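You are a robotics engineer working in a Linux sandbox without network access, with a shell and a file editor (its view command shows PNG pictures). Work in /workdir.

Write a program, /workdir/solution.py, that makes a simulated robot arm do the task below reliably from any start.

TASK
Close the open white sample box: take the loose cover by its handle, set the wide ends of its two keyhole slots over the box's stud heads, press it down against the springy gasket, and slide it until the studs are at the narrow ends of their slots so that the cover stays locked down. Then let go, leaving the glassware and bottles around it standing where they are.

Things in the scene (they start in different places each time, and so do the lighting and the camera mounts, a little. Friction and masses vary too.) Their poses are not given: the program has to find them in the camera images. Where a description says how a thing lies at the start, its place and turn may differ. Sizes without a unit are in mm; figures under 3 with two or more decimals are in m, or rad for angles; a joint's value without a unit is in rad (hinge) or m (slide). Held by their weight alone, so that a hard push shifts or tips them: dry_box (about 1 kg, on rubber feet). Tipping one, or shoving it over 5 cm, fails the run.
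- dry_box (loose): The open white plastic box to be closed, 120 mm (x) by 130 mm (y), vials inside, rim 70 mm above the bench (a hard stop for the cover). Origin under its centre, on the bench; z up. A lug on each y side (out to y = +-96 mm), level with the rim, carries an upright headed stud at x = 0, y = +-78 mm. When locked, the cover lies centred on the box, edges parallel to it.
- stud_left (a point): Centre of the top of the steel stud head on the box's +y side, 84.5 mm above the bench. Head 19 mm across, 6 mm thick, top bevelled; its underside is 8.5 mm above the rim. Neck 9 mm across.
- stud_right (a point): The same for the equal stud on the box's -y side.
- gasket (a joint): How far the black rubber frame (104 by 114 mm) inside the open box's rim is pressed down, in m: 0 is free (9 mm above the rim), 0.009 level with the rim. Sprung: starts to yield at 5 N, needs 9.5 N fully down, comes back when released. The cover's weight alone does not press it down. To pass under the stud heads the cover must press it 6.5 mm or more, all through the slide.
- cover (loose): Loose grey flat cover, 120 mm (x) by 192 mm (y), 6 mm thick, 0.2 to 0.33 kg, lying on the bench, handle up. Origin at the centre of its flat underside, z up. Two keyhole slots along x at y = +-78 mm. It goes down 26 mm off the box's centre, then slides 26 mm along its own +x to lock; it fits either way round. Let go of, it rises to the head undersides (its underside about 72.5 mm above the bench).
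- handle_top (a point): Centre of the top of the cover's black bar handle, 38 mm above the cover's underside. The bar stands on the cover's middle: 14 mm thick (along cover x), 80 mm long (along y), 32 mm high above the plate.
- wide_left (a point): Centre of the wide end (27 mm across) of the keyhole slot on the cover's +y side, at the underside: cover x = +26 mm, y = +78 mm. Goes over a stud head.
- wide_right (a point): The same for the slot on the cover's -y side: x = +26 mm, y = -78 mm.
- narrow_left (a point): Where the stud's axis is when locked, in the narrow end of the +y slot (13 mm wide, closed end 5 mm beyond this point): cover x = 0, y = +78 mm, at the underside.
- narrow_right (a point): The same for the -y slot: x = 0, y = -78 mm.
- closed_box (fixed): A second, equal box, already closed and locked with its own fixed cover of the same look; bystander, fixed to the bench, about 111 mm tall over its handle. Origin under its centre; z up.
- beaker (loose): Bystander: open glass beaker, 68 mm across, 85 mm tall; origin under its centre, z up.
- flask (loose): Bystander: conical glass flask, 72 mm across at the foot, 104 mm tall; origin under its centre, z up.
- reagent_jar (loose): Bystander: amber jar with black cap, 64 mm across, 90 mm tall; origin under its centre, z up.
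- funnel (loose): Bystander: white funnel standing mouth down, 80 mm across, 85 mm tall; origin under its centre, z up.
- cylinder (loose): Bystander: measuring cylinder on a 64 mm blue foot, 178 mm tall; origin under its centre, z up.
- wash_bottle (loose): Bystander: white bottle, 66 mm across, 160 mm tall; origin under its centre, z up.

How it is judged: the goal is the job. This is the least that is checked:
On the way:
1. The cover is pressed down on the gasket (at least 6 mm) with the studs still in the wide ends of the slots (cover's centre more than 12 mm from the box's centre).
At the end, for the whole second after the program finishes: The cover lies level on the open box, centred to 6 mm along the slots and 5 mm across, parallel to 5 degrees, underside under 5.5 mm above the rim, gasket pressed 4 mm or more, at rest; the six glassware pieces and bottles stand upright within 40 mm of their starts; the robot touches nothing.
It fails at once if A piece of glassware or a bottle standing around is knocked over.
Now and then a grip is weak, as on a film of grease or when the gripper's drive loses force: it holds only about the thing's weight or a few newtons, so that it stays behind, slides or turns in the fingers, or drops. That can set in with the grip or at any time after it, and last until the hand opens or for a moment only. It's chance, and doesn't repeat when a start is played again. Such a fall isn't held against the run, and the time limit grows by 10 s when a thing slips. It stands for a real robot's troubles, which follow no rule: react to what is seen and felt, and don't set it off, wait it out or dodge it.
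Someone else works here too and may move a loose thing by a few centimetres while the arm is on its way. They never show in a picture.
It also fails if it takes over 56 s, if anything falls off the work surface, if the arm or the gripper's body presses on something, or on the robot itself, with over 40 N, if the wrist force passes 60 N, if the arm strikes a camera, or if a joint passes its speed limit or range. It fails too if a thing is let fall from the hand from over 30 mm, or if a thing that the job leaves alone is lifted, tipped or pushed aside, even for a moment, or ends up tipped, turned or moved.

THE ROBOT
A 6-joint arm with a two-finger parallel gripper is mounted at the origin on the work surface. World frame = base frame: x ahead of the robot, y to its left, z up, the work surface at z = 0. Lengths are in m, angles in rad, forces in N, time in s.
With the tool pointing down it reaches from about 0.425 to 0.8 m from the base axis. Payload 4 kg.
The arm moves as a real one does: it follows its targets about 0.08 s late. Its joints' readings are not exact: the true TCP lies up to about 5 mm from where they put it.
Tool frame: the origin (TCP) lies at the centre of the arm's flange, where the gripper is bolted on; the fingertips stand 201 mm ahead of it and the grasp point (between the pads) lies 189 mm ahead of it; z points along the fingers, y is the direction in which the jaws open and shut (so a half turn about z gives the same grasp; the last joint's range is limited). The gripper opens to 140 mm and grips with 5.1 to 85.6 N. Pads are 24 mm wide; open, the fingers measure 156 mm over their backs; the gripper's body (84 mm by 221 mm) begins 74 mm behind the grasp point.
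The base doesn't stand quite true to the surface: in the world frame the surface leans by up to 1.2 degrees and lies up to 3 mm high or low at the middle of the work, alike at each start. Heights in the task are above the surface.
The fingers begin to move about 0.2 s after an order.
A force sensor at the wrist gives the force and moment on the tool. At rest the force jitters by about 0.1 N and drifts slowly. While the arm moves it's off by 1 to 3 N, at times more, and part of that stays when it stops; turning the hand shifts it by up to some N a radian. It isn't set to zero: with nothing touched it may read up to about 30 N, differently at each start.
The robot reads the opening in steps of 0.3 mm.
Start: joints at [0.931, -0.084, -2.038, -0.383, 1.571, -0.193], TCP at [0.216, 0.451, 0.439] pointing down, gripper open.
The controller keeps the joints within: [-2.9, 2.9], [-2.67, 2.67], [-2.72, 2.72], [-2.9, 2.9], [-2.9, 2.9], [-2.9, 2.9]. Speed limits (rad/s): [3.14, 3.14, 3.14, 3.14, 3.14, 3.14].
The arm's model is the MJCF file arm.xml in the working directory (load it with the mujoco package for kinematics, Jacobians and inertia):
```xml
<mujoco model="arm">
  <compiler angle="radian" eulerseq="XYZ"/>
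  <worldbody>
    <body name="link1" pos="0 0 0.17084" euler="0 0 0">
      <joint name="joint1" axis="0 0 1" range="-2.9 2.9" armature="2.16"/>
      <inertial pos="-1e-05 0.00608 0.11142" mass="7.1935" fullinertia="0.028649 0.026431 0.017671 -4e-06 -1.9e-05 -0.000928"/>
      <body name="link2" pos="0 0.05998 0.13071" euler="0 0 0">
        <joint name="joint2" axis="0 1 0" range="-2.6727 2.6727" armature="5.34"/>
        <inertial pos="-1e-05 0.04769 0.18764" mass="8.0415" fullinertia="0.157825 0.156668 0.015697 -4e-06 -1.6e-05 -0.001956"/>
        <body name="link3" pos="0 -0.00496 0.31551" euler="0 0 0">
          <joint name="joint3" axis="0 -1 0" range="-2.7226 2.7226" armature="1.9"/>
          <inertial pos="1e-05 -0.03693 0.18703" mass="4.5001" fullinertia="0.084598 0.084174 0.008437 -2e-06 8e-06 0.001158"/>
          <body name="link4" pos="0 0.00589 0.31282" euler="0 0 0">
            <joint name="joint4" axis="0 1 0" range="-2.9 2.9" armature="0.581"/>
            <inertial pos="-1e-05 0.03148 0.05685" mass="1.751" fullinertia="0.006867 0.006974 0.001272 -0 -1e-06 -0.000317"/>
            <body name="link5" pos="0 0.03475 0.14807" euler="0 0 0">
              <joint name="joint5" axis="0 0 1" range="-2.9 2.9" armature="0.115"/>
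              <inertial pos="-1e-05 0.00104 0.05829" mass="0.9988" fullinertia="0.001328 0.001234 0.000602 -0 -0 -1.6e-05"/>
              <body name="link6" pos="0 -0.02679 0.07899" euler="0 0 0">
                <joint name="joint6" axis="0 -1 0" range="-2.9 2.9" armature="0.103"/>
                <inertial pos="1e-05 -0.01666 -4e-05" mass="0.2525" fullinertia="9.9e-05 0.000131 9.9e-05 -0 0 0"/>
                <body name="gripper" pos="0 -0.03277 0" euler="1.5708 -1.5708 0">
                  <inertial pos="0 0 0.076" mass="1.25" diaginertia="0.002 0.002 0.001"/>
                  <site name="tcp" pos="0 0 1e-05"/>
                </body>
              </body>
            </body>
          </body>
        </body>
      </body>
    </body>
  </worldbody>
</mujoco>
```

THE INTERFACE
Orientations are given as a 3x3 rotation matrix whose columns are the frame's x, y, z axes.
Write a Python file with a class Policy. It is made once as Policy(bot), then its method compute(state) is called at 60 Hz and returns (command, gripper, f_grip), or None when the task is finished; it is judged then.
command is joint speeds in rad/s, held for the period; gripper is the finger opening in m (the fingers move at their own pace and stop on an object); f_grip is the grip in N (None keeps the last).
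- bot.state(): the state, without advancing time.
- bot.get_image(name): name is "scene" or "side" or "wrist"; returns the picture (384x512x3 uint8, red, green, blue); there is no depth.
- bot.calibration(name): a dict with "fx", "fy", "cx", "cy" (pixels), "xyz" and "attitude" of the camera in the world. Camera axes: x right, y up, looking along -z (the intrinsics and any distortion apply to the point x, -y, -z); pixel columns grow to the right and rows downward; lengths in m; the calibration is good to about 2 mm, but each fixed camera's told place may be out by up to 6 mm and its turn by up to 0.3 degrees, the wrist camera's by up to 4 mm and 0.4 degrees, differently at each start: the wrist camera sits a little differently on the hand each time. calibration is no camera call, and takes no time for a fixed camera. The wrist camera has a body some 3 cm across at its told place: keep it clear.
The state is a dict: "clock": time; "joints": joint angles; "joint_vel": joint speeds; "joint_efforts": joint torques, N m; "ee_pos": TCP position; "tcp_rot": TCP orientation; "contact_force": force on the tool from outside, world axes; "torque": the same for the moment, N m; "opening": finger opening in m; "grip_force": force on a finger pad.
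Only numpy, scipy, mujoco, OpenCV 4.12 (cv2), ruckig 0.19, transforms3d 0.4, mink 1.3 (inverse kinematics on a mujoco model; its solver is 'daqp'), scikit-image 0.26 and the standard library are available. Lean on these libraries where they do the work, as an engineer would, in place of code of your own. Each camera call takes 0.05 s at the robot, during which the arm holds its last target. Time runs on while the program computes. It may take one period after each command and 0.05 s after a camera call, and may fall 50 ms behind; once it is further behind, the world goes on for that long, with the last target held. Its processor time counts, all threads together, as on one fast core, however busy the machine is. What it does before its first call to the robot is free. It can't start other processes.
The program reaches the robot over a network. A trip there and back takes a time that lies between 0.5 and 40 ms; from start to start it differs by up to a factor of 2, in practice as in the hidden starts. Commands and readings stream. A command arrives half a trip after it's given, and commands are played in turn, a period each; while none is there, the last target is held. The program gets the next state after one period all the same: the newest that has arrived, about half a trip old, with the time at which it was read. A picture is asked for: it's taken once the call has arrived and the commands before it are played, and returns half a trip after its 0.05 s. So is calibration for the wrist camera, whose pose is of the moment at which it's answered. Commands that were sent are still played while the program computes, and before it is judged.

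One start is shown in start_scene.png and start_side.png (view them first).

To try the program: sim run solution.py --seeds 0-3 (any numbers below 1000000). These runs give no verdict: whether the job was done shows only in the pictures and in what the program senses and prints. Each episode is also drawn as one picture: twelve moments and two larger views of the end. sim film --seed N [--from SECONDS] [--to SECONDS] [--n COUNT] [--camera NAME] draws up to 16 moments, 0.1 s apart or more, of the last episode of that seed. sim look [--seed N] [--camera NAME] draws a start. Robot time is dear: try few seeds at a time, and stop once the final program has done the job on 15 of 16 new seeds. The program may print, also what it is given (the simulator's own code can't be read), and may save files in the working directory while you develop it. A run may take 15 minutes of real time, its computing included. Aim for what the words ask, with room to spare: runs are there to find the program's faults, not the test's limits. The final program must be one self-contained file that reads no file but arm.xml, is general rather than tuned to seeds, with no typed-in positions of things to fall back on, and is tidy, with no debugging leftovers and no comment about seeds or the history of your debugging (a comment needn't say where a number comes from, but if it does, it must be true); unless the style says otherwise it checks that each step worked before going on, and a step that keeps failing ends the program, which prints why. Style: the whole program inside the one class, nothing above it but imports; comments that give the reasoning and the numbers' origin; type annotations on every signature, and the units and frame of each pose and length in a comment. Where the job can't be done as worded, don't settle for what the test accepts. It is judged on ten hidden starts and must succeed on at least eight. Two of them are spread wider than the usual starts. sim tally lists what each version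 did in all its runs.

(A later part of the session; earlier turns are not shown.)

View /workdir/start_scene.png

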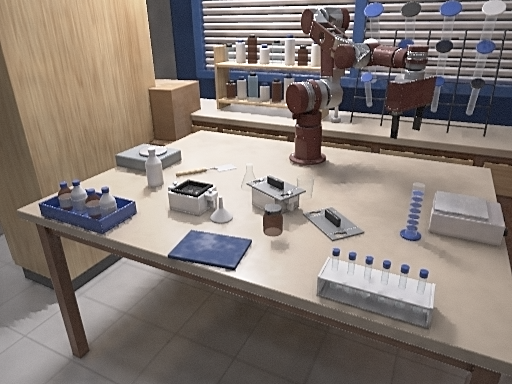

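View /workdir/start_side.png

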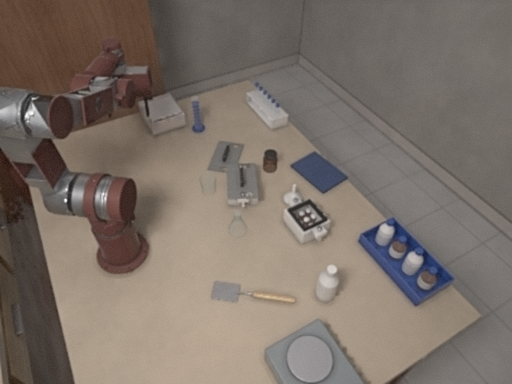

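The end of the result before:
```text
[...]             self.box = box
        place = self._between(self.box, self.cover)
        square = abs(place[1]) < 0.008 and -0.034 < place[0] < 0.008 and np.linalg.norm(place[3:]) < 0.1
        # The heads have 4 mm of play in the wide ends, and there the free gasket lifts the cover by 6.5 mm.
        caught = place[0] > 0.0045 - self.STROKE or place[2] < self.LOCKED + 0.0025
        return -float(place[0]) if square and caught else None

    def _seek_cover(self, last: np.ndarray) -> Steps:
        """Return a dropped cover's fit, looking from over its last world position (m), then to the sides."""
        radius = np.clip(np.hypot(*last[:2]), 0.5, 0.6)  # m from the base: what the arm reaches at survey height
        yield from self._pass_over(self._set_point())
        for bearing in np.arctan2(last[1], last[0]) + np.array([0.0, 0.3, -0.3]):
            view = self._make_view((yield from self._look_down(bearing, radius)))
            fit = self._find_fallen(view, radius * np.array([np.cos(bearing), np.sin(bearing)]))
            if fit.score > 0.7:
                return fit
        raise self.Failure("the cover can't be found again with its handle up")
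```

```bash
cd /workdir && sim tally --help 2>&1 | head -20; sim --help 2>&1 | head -30; ls -lt . dev | head -80; grep -l "1011" /tmp/bash_jobs.*/*/stdout 2>/dev/null | head
```

```text
usage: sim tally [-h] [program]

positional arguments:
  program

options:
  -h, --help  show this help message and exit
usage: sim [-h] {run,look,film,tally} ...

positional arguments:
  {run,look,film,tally}

options:
  -h, --help            show this help message and exit
dev:
total 24724
-rw-r--r-- 1 agent agent 4847630 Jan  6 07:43 e1.png
-rw-r--r-- 1 agent agent 4771665 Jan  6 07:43 e0.png
-rw-r--r-- 1 agent agent     589 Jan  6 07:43 ends.py
-rw-r--r-- 1 agent agent   67106 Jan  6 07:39 run.py
-rw-r--r-- 1 agent agent    1196 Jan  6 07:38 t8.py
-rw-r--r-- 1 agent agent 1468494 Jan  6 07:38 a.png
drwxr-xr-x 2 agent agent    4096 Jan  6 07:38 data
-rw-r--r-- 1 agent agent     187 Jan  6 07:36 f7.txt
-rw-r--r-- 1 agent agent    2584 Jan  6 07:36 wrap.txt
-rw-r--r-- 1 agent agent     360 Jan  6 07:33 f6.txt
-rw-r--r-- 1 agent agent     344 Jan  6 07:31 f5.txt
-rw-r--r-- 1 agent agent      86 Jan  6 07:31 f4.txt
-rw-r--r-- 1 agent agent     329 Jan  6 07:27 f3.txt
-rw-r--r-- 1 agent agent     286 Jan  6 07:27 f2.txt
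-rw-r--r-- 1 agent agent     346 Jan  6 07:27 f1.txt
-rw-r--r-- 1 agent agent     412 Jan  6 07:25 drop.txt
-rw-r--r-- 1 agent agent    1391 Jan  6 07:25 t7.py
-rw-r--r-- 1 agent agent    1124 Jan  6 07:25 show.py
-rw-r--r-- 1 agent agent    1972 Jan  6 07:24 t6.py
-rw-r--r-- 1 agent agent     915 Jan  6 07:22 t5.py
-rw-r--r-- 1 agent agent    1085 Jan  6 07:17 t4.py
-rw-r--r-- 1 agent agent     403 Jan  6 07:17 ed.py
-rw-r--r-- 1 agent agent    1390 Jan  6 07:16 g2.py
-rw-r--r-- 1 agent agent    1076 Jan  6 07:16 ov.py
-rw-r--r-- 1 agent agent      89 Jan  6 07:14 go.sh
-rw-r--r-- 1 agent agent   31814 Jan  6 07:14 rest.txt
-rw-r--r-- 1 agent agent    5248 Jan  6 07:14 top.txt
-rw-r--r-- 1 agent agent    1583 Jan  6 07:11 t3.py
-rw-r--r-- 1 agent agent    3053 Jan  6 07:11 t2.py
-rw-r--r-- 1 agent agent 1516544 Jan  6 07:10 m5.png
-rw-r--r-- 1 agent agent 1602205 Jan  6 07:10 m4.png
-rw-r--r-- 1 agent agent 1494484 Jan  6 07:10 m3.png
-rw-r--r-- 1 agent agent 1519382 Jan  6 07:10 m2.png
-rw-r--r-- 1 agent agent 1561605 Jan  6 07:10 m1.png
-rw-r--r-- 1 agent agent 1598436 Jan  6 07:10 m0.png
-rw-r--r-- 1 agent agent    1469 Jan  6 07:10 t1.py
-rw-r--r-- 1 agent agent   14187 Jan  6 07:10 v.py
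-rw-r--r-- 1 agent agent     505 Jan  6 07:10 head.txt
-rw-r--r-- 1 agent agent   13682 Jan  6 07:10 vision.txt
-rw-r--r-- 1 agent agent 1684433 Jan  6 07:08 b.png
-rw-r--r-- 1 agent agent    1241 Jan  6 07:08 g.py
-rw-r--r-- 1 agent agent     271 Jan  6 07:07 m.py
-rw-r--r-- 1 agent agent    1627 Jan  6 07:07 p1.py
-rw-r--r-- 1 agent agent 2965949 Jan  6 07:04 looks.png
-rw-r--r-- 1 agent agent     545 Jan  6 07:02 p0.py

.:
total 632
drwxr-xr-x 3 agent agent   4096 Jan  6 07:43 dev
drwxr-xr-x 2 agent agent   4096 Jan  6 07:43 pics
-rw-r--r-- 1 agent agent  64335 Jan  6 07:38 solution.py
-rw-r--r-- 1 agent agent   2102 Jan  1  1970 arm.xml
-rw-r--r-- 1 agent agent 309409 Jan  1  1970 start_scene.png
-rw-r--r-- 1 agent agent 255159 Jan  1  1970 start_side.png
```

```bash
cd /workdir && ls -t /tmp/bash_jobs.$UID/ | head -20; for f in $(grep -l -E "seed 10[01][0-9]|100[0-9]" /tmp/bash_jobs.$UID/*/stdout 2>/dev/null); do echo "== $f"; grep -v "^ " $f | head -70 | cut -c1-300; done | head -150; ls pics | tail -30; sim film --help
```

```text
8cf1683d3268
film_53_1015.png
film_5_0.png
film_5_1.png
film_5_2.png
film_5_3.png
film_6_11.png
film_7_14.png
film_8_14.png
look_1.png
look_10.png
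look_11.png
look_12.png
look_13.png
look_14.png
look_15.png
look_16.png
look_17.png
look_18.png
look_19.png
look_2.png
look_20.png
look_21.png
look_3.png
look_4.png
look_5.png
look_6.png
look_7.png
look_8.png
look_9.png
part_0_18.png
usage: sim film [-h] [--seed SEED] [--from START] [--to STOP] [--n N]
                [--camera CAMERA]

options:
  -h, --help       show this help message and exit
  --seed SEED
  --from START
  --to STOP
  --n N
  --camera CAMERA
```

```bash
cd /workdir && cat dev/ends.py; ls pics | tr '\n' ' '; sim film --seed 1011 --from 0 --to 45 --n 16 --camera scene
```

```text
import cv2,glob,numpy as np,sys
for k,base in enumerate((1000,1008)):
    T=[]
    for s in range(base,base+8):
        im=cv2.imread(sorted(glob.glob(f'pics/film_*_{s}.png'))[-1])
        first=cv2.resize(im[60:170,60:270],(420,220),interpolation=cv2.INTER_CUBIC); last=cv2.resize(im[510:620,960:1170],(420,220),interpolation=cv2.INTER_CUBIC)
        t=np.hstack([cv2.resize(im[675:1025,40:560],(520,440))[:, :],np.vstack([first,last])]); cv2.putText(t,str(s),(5,430),0,1,(0,255,255),2); T.append(t)
    cv2.imwrite(f'dev/e{k}.png',np.vstack([np.hstack(T[i:i+2]) for i in range(0,8,2)]))
film_12_0.png film_12_1.png film_12_2.png film_12_3.png film_18_4.png film_18_5.png film_18_6.png film_18_7.png film_18_8.png film_18_9.png film_19_5.png film_23_10.png film_23_11.png film_23_12.png film_23_13.png film_24_12.png film_25_15.png film_26_16.png film_27_17.png film_29_18.png film_29_19.png film_32_18.png film_32_19.png film_32_20.png film_33_21.png film_34_20.png film_36_22.png film_36_23.png film_37_23.png film_45_1000.png film_45_1001.png film_45_1002.png film_45_1003.png film_45_1004.png film_45_1005.png film_45_1006.png film_45_1007.png film_53_1008.png film_53_1009.png film_53_1010.png film_53_1011.png film_53_1012.png film_53_1013.png film_53_1014.png film_53_1015.png film_5_0.png film_5_1.png film_5_2.png film_5_3.png film_6_11.png film_7_14.png film_8_14.png look_1.png look_10.png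 look_11.png look_12.png look_13.png look_14.png look_15.png look_16.png look_17.png look_18.png look_19.png look_2.png look_20.png look_21.png look_3.png look_4.png look_5.png look_6.png look_7.png look_8.png look_9.png part_0_18.png picture: /workdir/pics/part_1_1011.png
```

View /workdir/pics/part_1_1011.png

```bash
cd /workdir && python3 -c "
import cv2
for f in ['pics/part_1_1011.png','pics/film_53_1011.png']: print(cv2.imread(f).shape)"; sim film --seed 1011 --from 0 --to 45 --n 2 --camera scene; python3 -c "
import cv2,glob
for f in glob.glob('pics/part_*1011.png'): print(f,cv2.imread(f).shape)"
```

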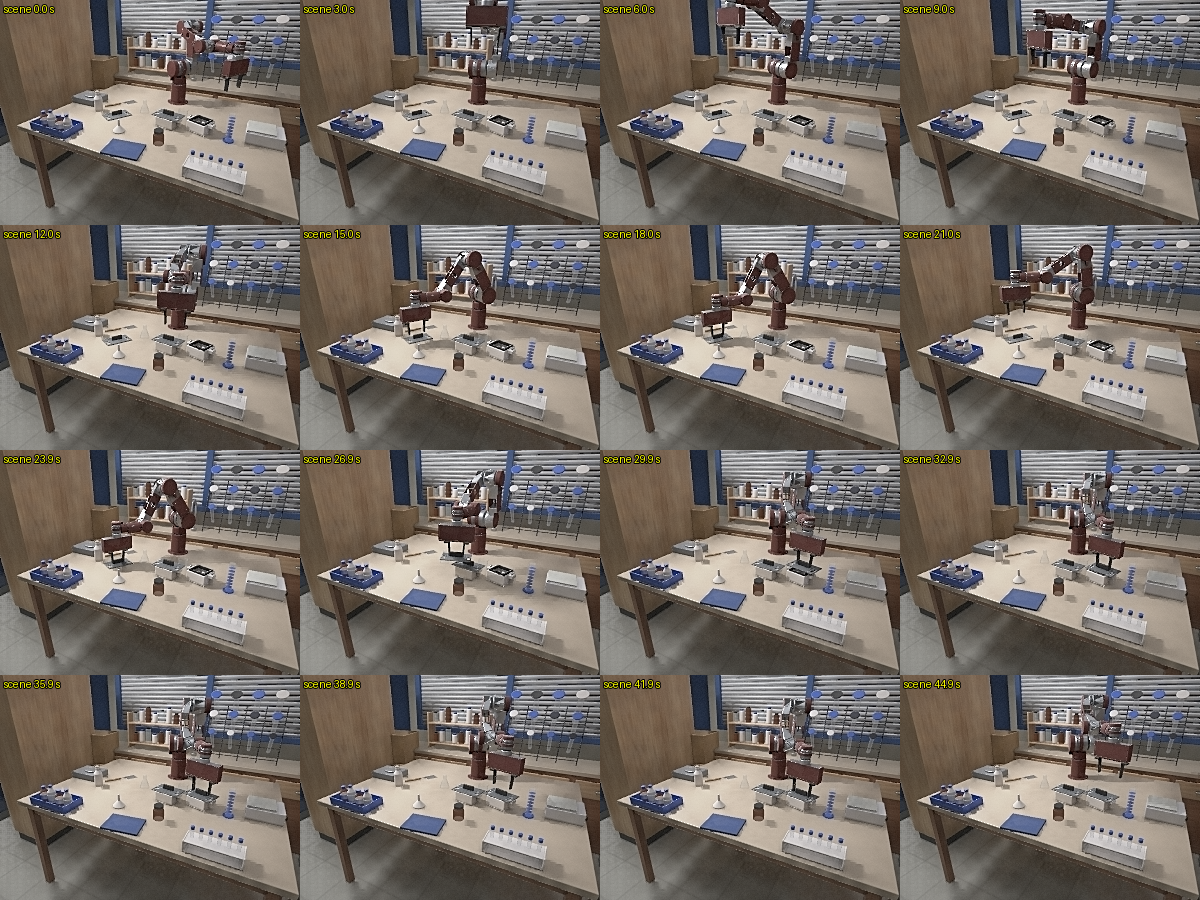

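```text
(900, 1200, 3)
(1125, 1200, 3)
picture: /workdir/pics/part_2_1011.png
pics/part_1_1011.png (900, 1200, 3)
pics/part_2_1011.png (450, 1200, 3)
```

```bash
cd /workdir && cat > dev/diff.py <<'E'
import subprocess,cv2,numpy as np,re
for cam in ('scene','side'):
    T=[]
    for s in range(1000,1016):
        out=subprocess.run(f'sim film --seed {s} --from 0 --to 60 --n 2 --camera {cam}',shell=True,capture_output=True,text=True).stdout
        im=cv2.imread(re.search(r'(/\S+png)',out).group(1))
        a,b=im[:,:600],im[:,600:]
        cv2.imwrite(f'dev/data/se_{cam}_{s}.png',im)
        g=lambda x: cv2.GaussianBlur(x.astype(np.float32),(0,0),0.8)
        d=np.abs(g(a)-g(b)).max(2)
        t=(0.45*a).astype(np.uint8); t[...,2]=np.clip(t[...,2]+np.maximum(d-3,0)*14,0,255)
        t=t[130:380,80:560].copy(); cv2.putText(t,str(s),(5,240),0,0.7,(0,255,255),2); T.append(t)
    cv2.imwrite(f'dev/d_{cam}.png',np.vstack([np.hstack(T[i:i+4]) for i in range(0,16,4)]))
E
python3 dev/diff.py
```

View /workdir/dev/d_scene.png

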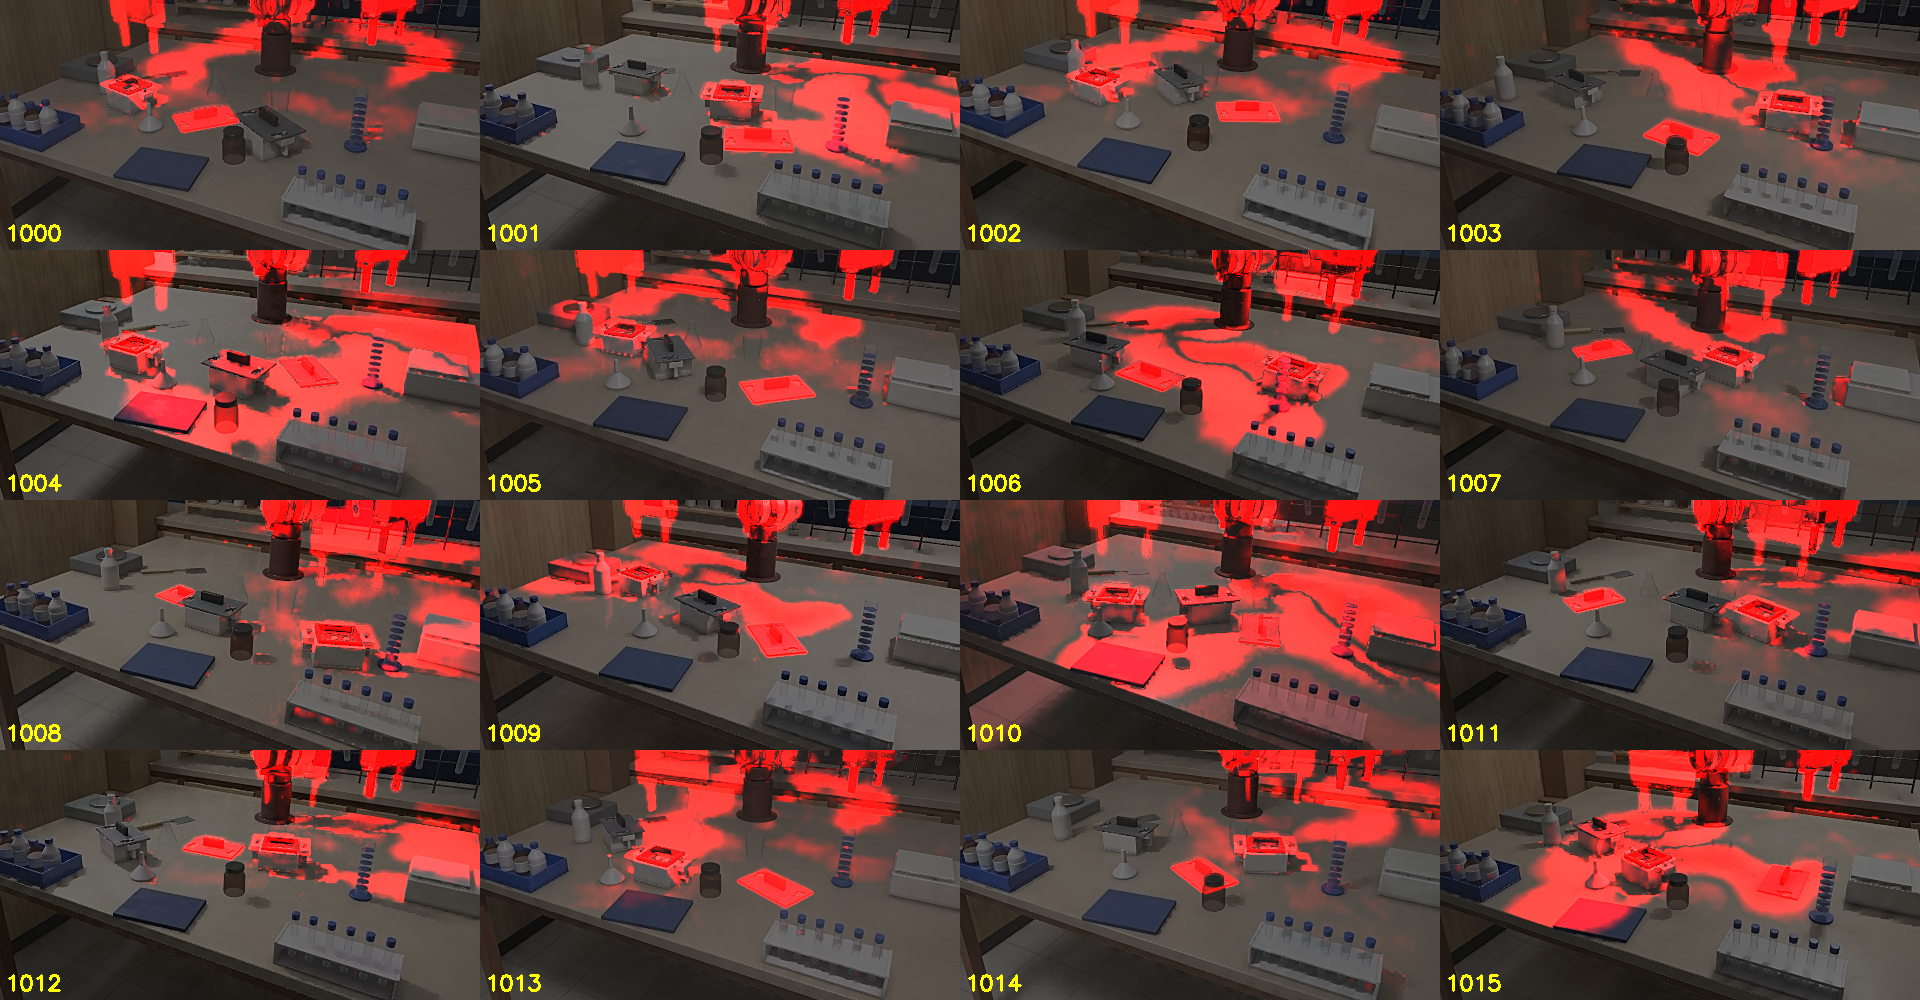

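```bash
cd /workdir && sim film --seed 1011 --from 14 --to 26 --n 16 --camera side && sim film --seed 1011 --from 29 --to 44.8 --n 16 --camera wrist; python3 - <<'E'
import cv2,numpy as np
T=[]
for s in range(1000,1016):
    im=cv2.imread(f'dev/data/se_scene_{s}.png'); a,b=im[:,:600].astype(np.float32),im[:,600:].astype(np.float32)
    c=lambda x: x[165:235,160:225]
    d=np.clip(128+4*(c(b)-c(a)),0,255)
    t=cv2.resize(np.hstack([c(a),d]).astype(np.uint8),None,fx=3.6,fy=3.6,interpolation=cv2.INTER_CUBIC); cv2.putText(t,str(s),(5,240),0,0.7,(0,0,255),2); T.append(t)
cv2.imwrite('dev/a.png',np.vstack([np.hstack(T[i:i+4]) for i in range(0,16,4)]))
E
```

View /workdir/dev/a.png

```text
picture: /workdir/pics/part_35_1011.png
picture: /workdir/pics/part_36_1011.png
```

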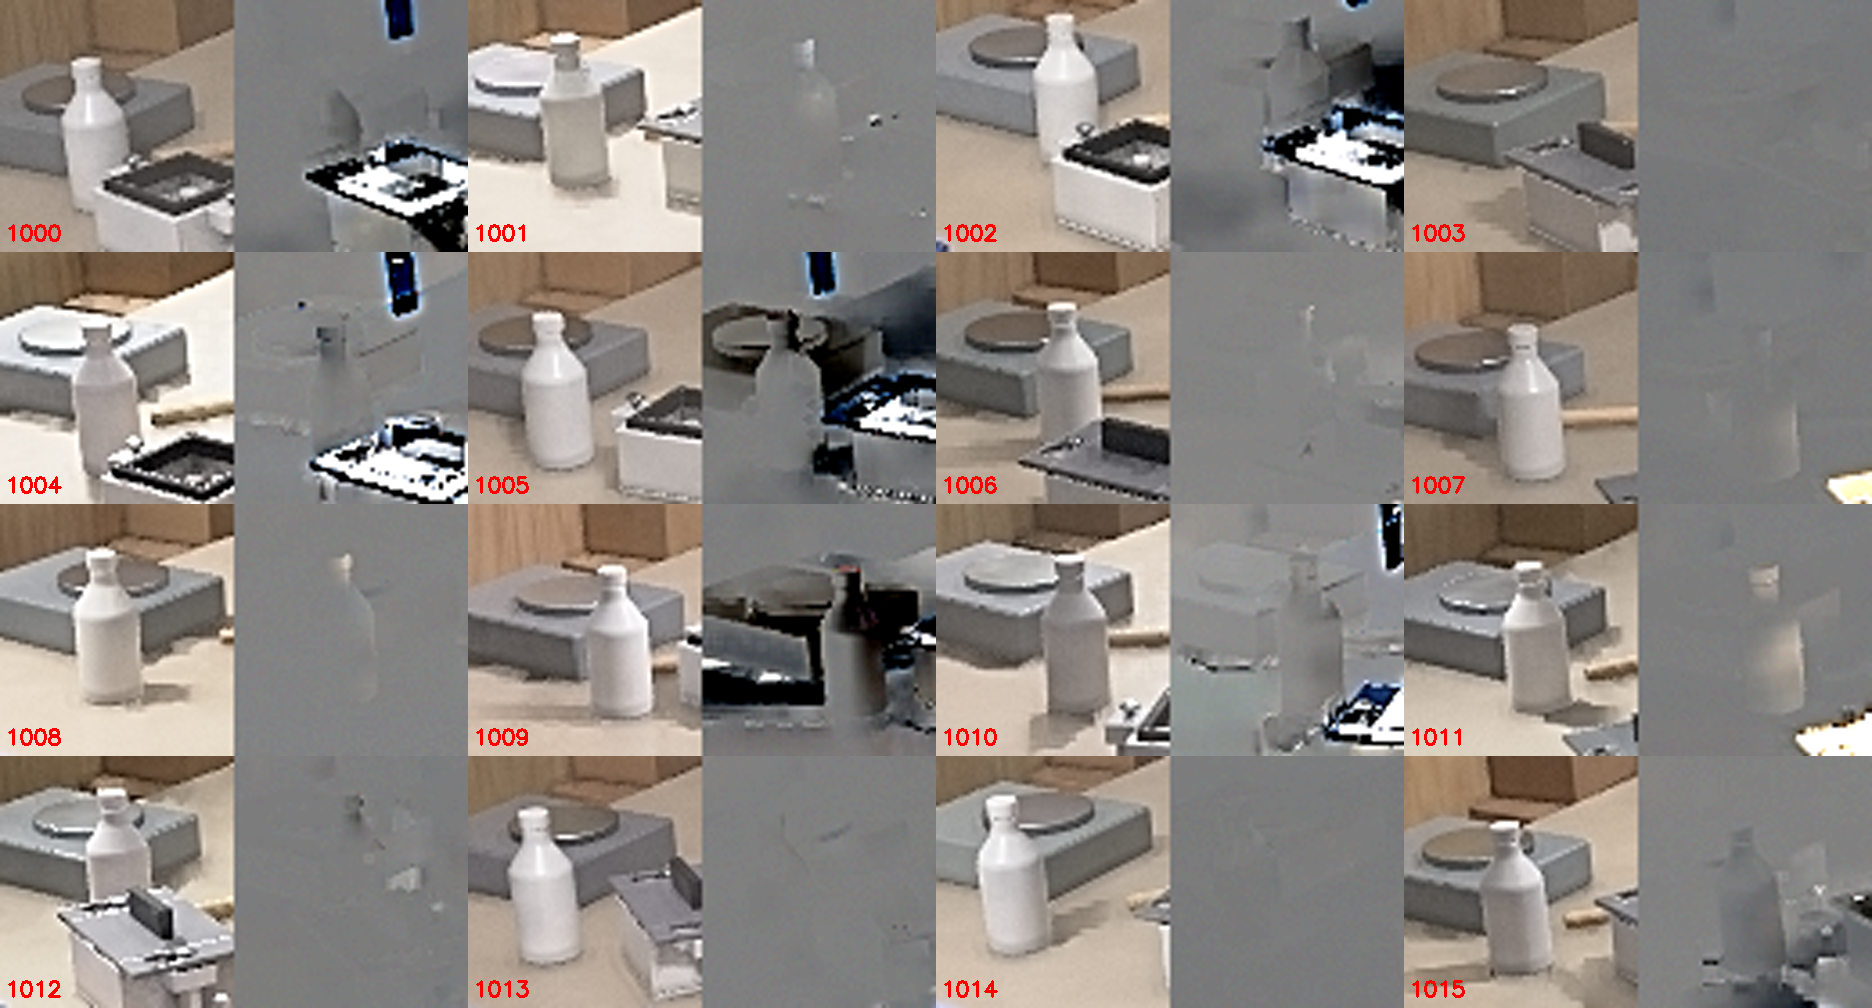

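View /workdir/pics/part_36_1011.png

```bash
cd /workdir && python3 - <<'E'
import cv2,numpy as np
for cam in('scene','side'):
  for k in (0,1):
    T=[]
    for s in range(1000+8*k,1008+8*k):
        im=cv2.imread(f'dev/data/se_{cam}_{s}.png'); a,b=im[:,:600].astype(np.float32),im[:,600:].astype(np.float32)
        d=np.log(b+15)-np.log(a+15); d=d.mean(2); d=d-cv2.medianBlur(d,5)
        t=0.5*a; t[...,2]+=np.clip((np.abs(d)-0.012)*5000,0,255)
        t=np.clip(t,0,255).astype(np.uint8)
        t=t[170:310,150:500] if cam=='scene' else t[150:330,75:525]
        t=cv2.resize(t,(980,392),interpolation=cv2.INTER_CUBIC); cv2.putText(t,str(s),(5,380),0,0.9,(0,255,255),2); T.append(t)
    cv2.imwrite(f'dev/h_{cam}{k}.png',np.vstack([np.hstack(T[i:i+2]) for i in range(0,8,2)]))
E
```

View /workdir/dev/h_scene0.png

View /workdir/dev/h_scene1.png

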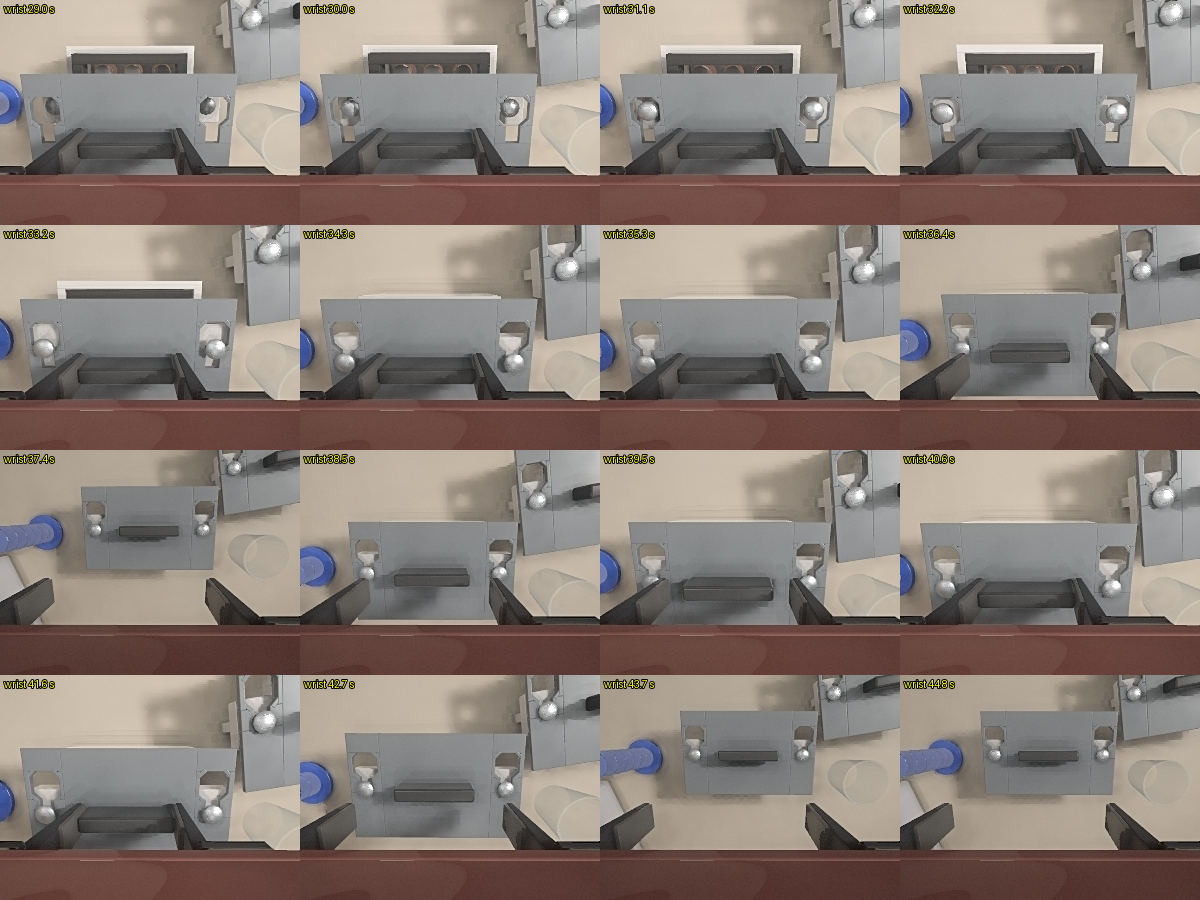

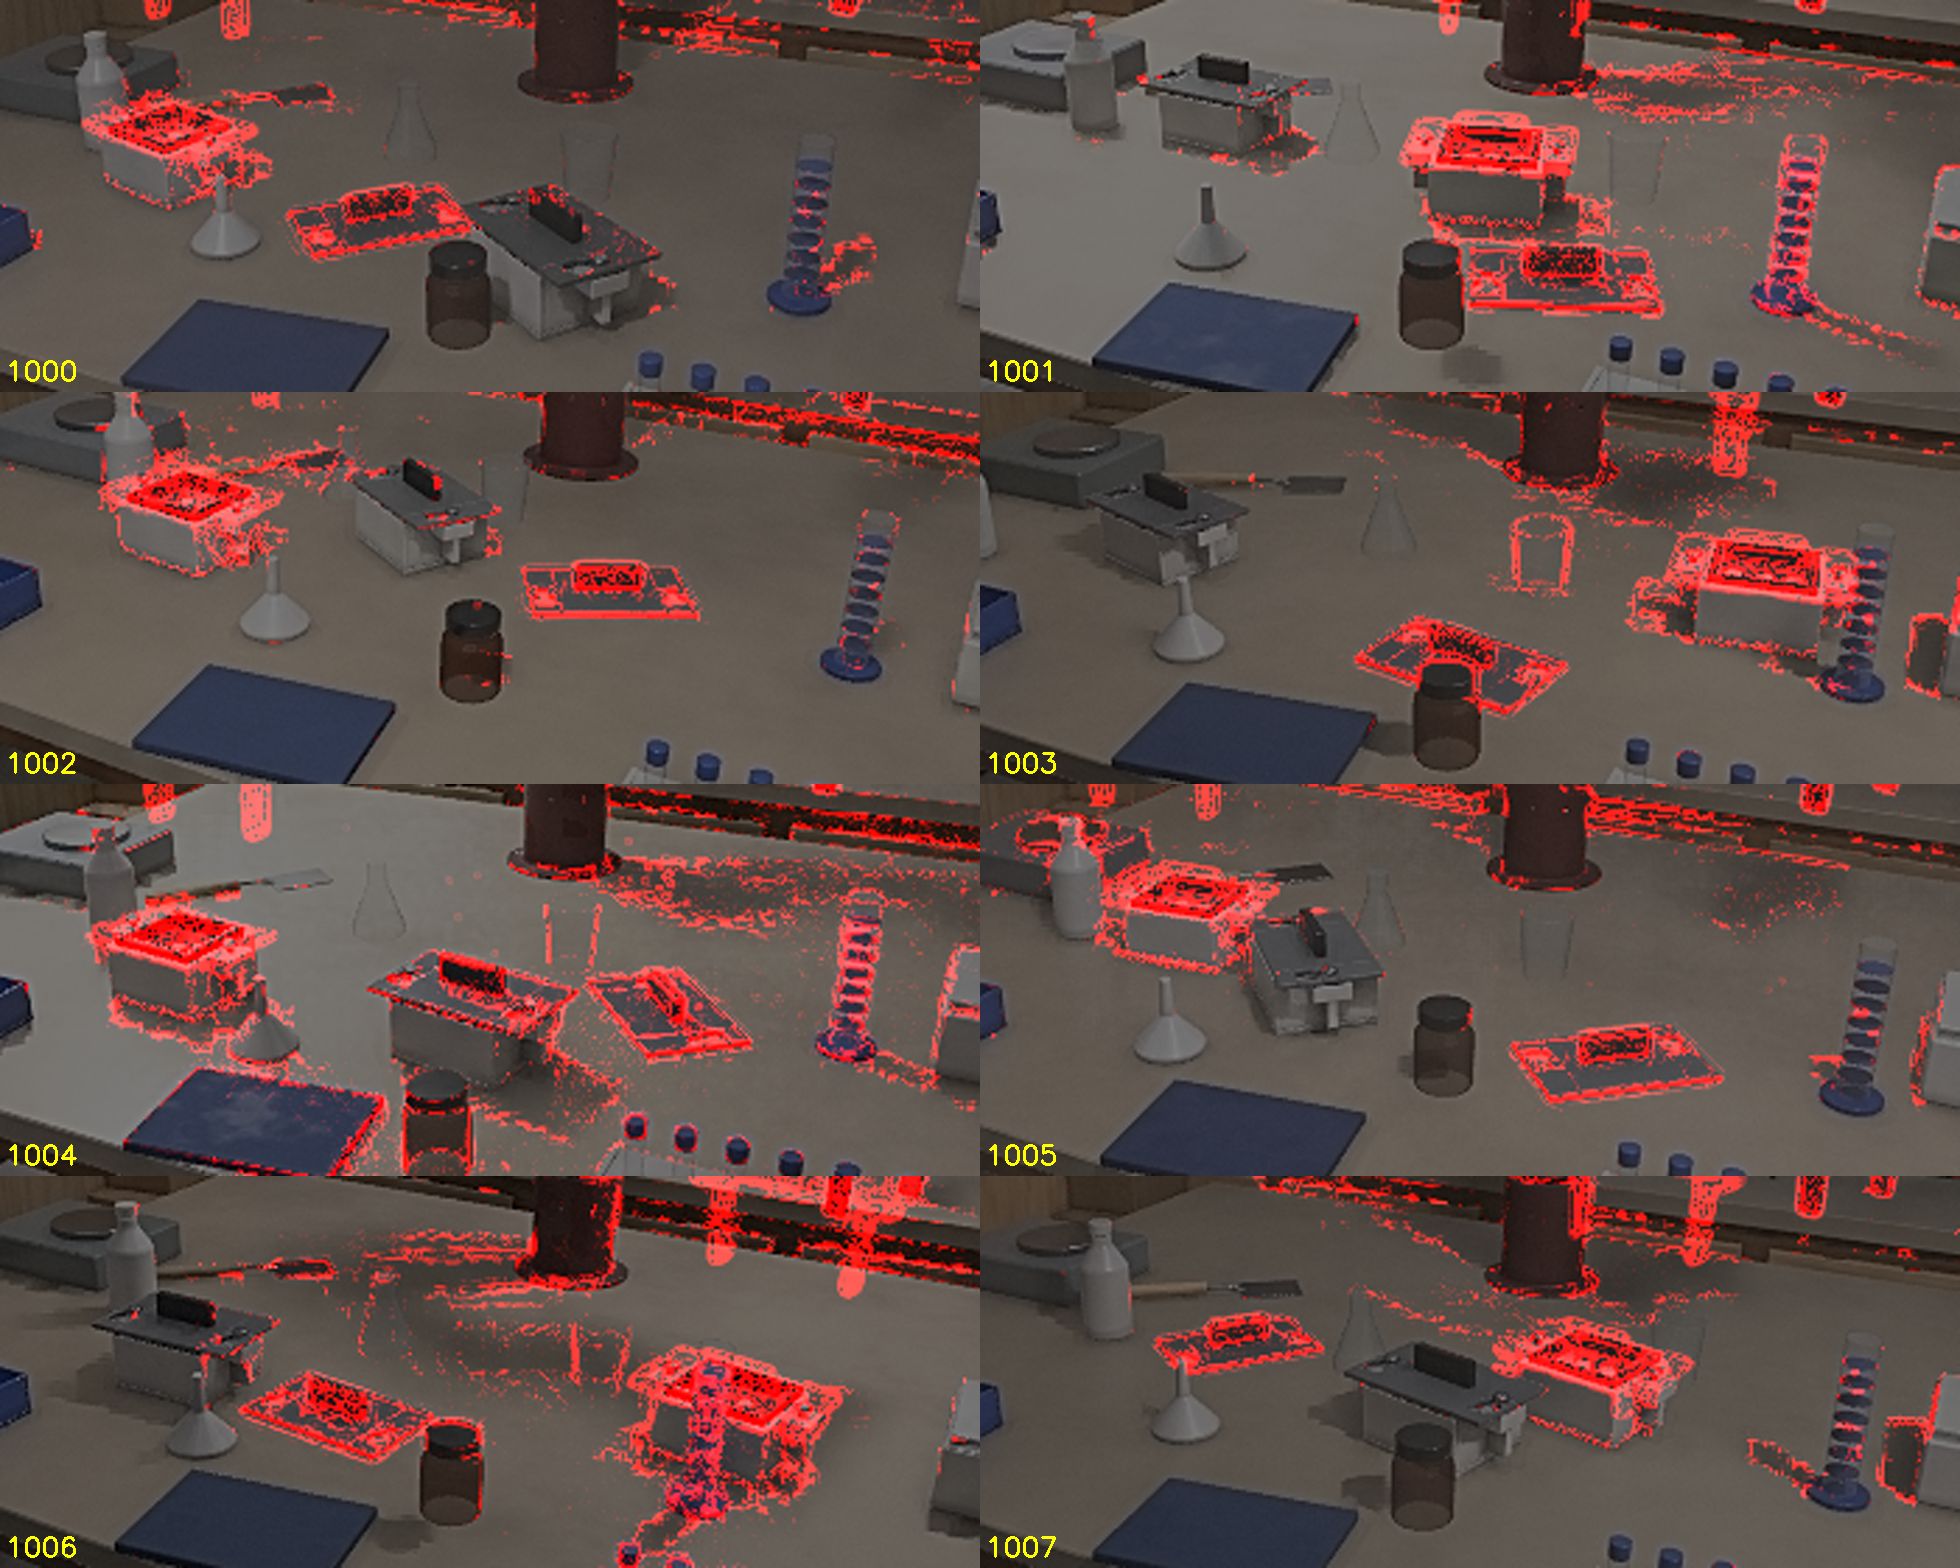

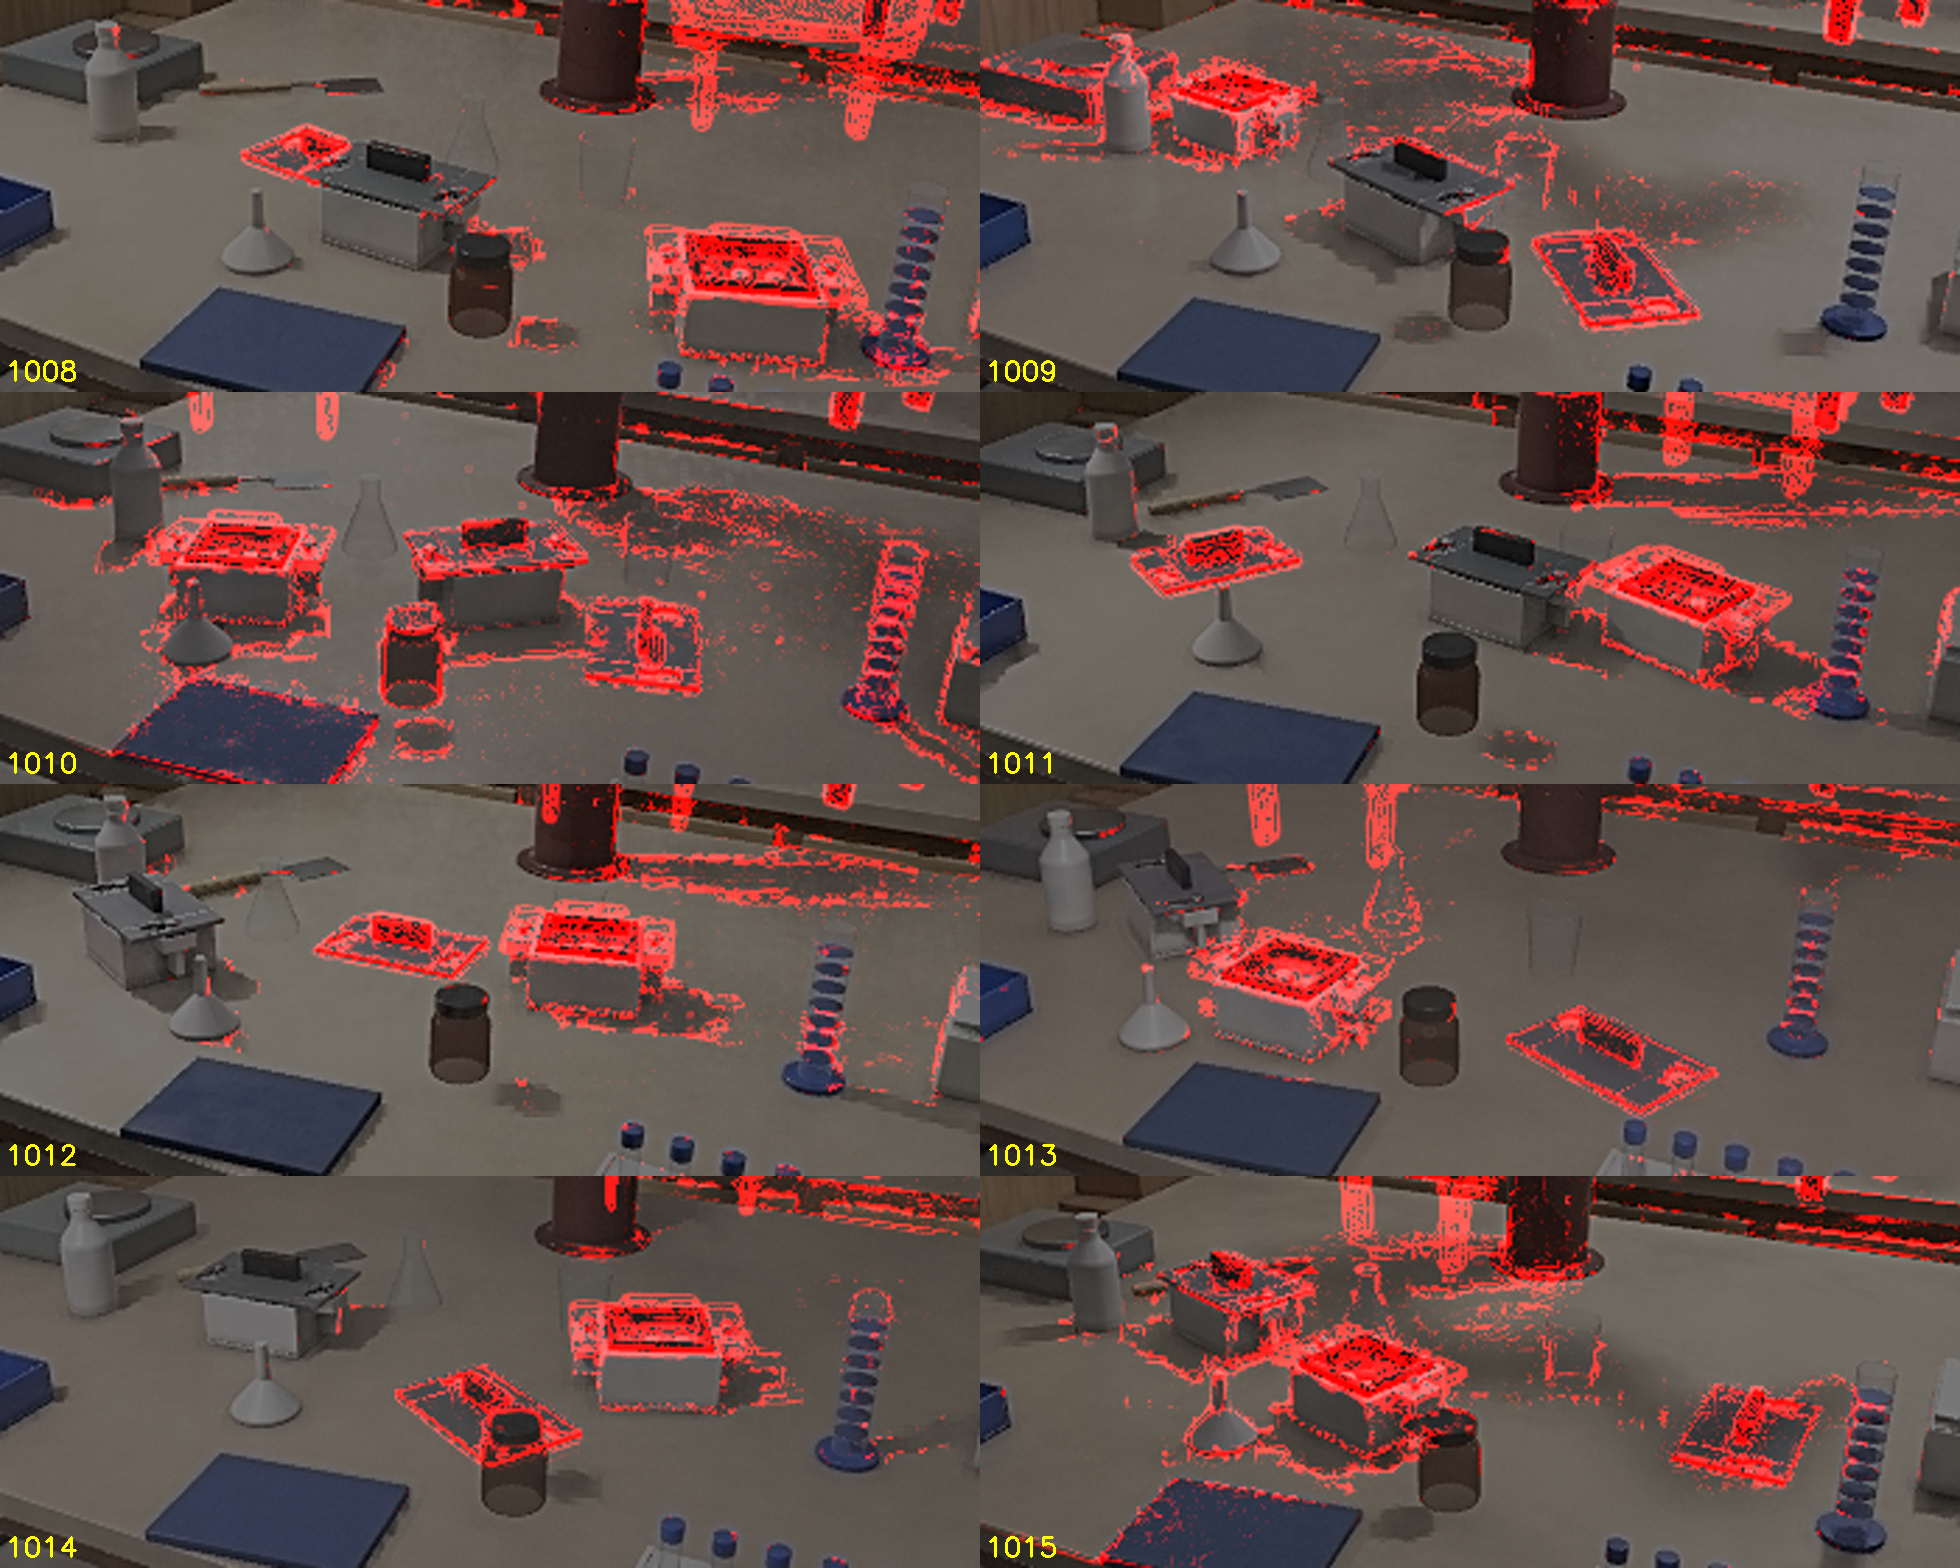

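```bash
cd /workdir && for s in 1003 1013; do f=$(sim film --seed $s --from 13 --to 29 --n 16 --camera wrist | awk '{print $2}'); cp $f dev/w_$s.png; done; python3 - <<'E'
import cv2,numpy as np
T=[]
for s,(x,y) in ((1003,(350,228)),(1013,(296,212))):
    im=cv2.imread(f'dev/data/se_scene_{s}.png'); a,b=im[:,:600].astype(np.float32),im[:,600:].astype(np.float32)
    c=lambda z: z[y-28:y+28,x-28:x+28]
    st=lambda z: np.clip(128+4*(z-np.median(z,axis=(0,1))),0,255)
    T.append(cv2.resize(np.hstack([st(c(a)),st(c(b)),st(c(b)-c(a))]).astype(np.uint8),None,fx=7,fy=7,interpolation=cv2.INTER_CUBIC))
cv2.imwrite('dev/a.png',np.vstack(T))
E
```

View /workdir/dev/a.png

View /workdir/dev/w_1003.png

View /workdir/dev/w_1013.png

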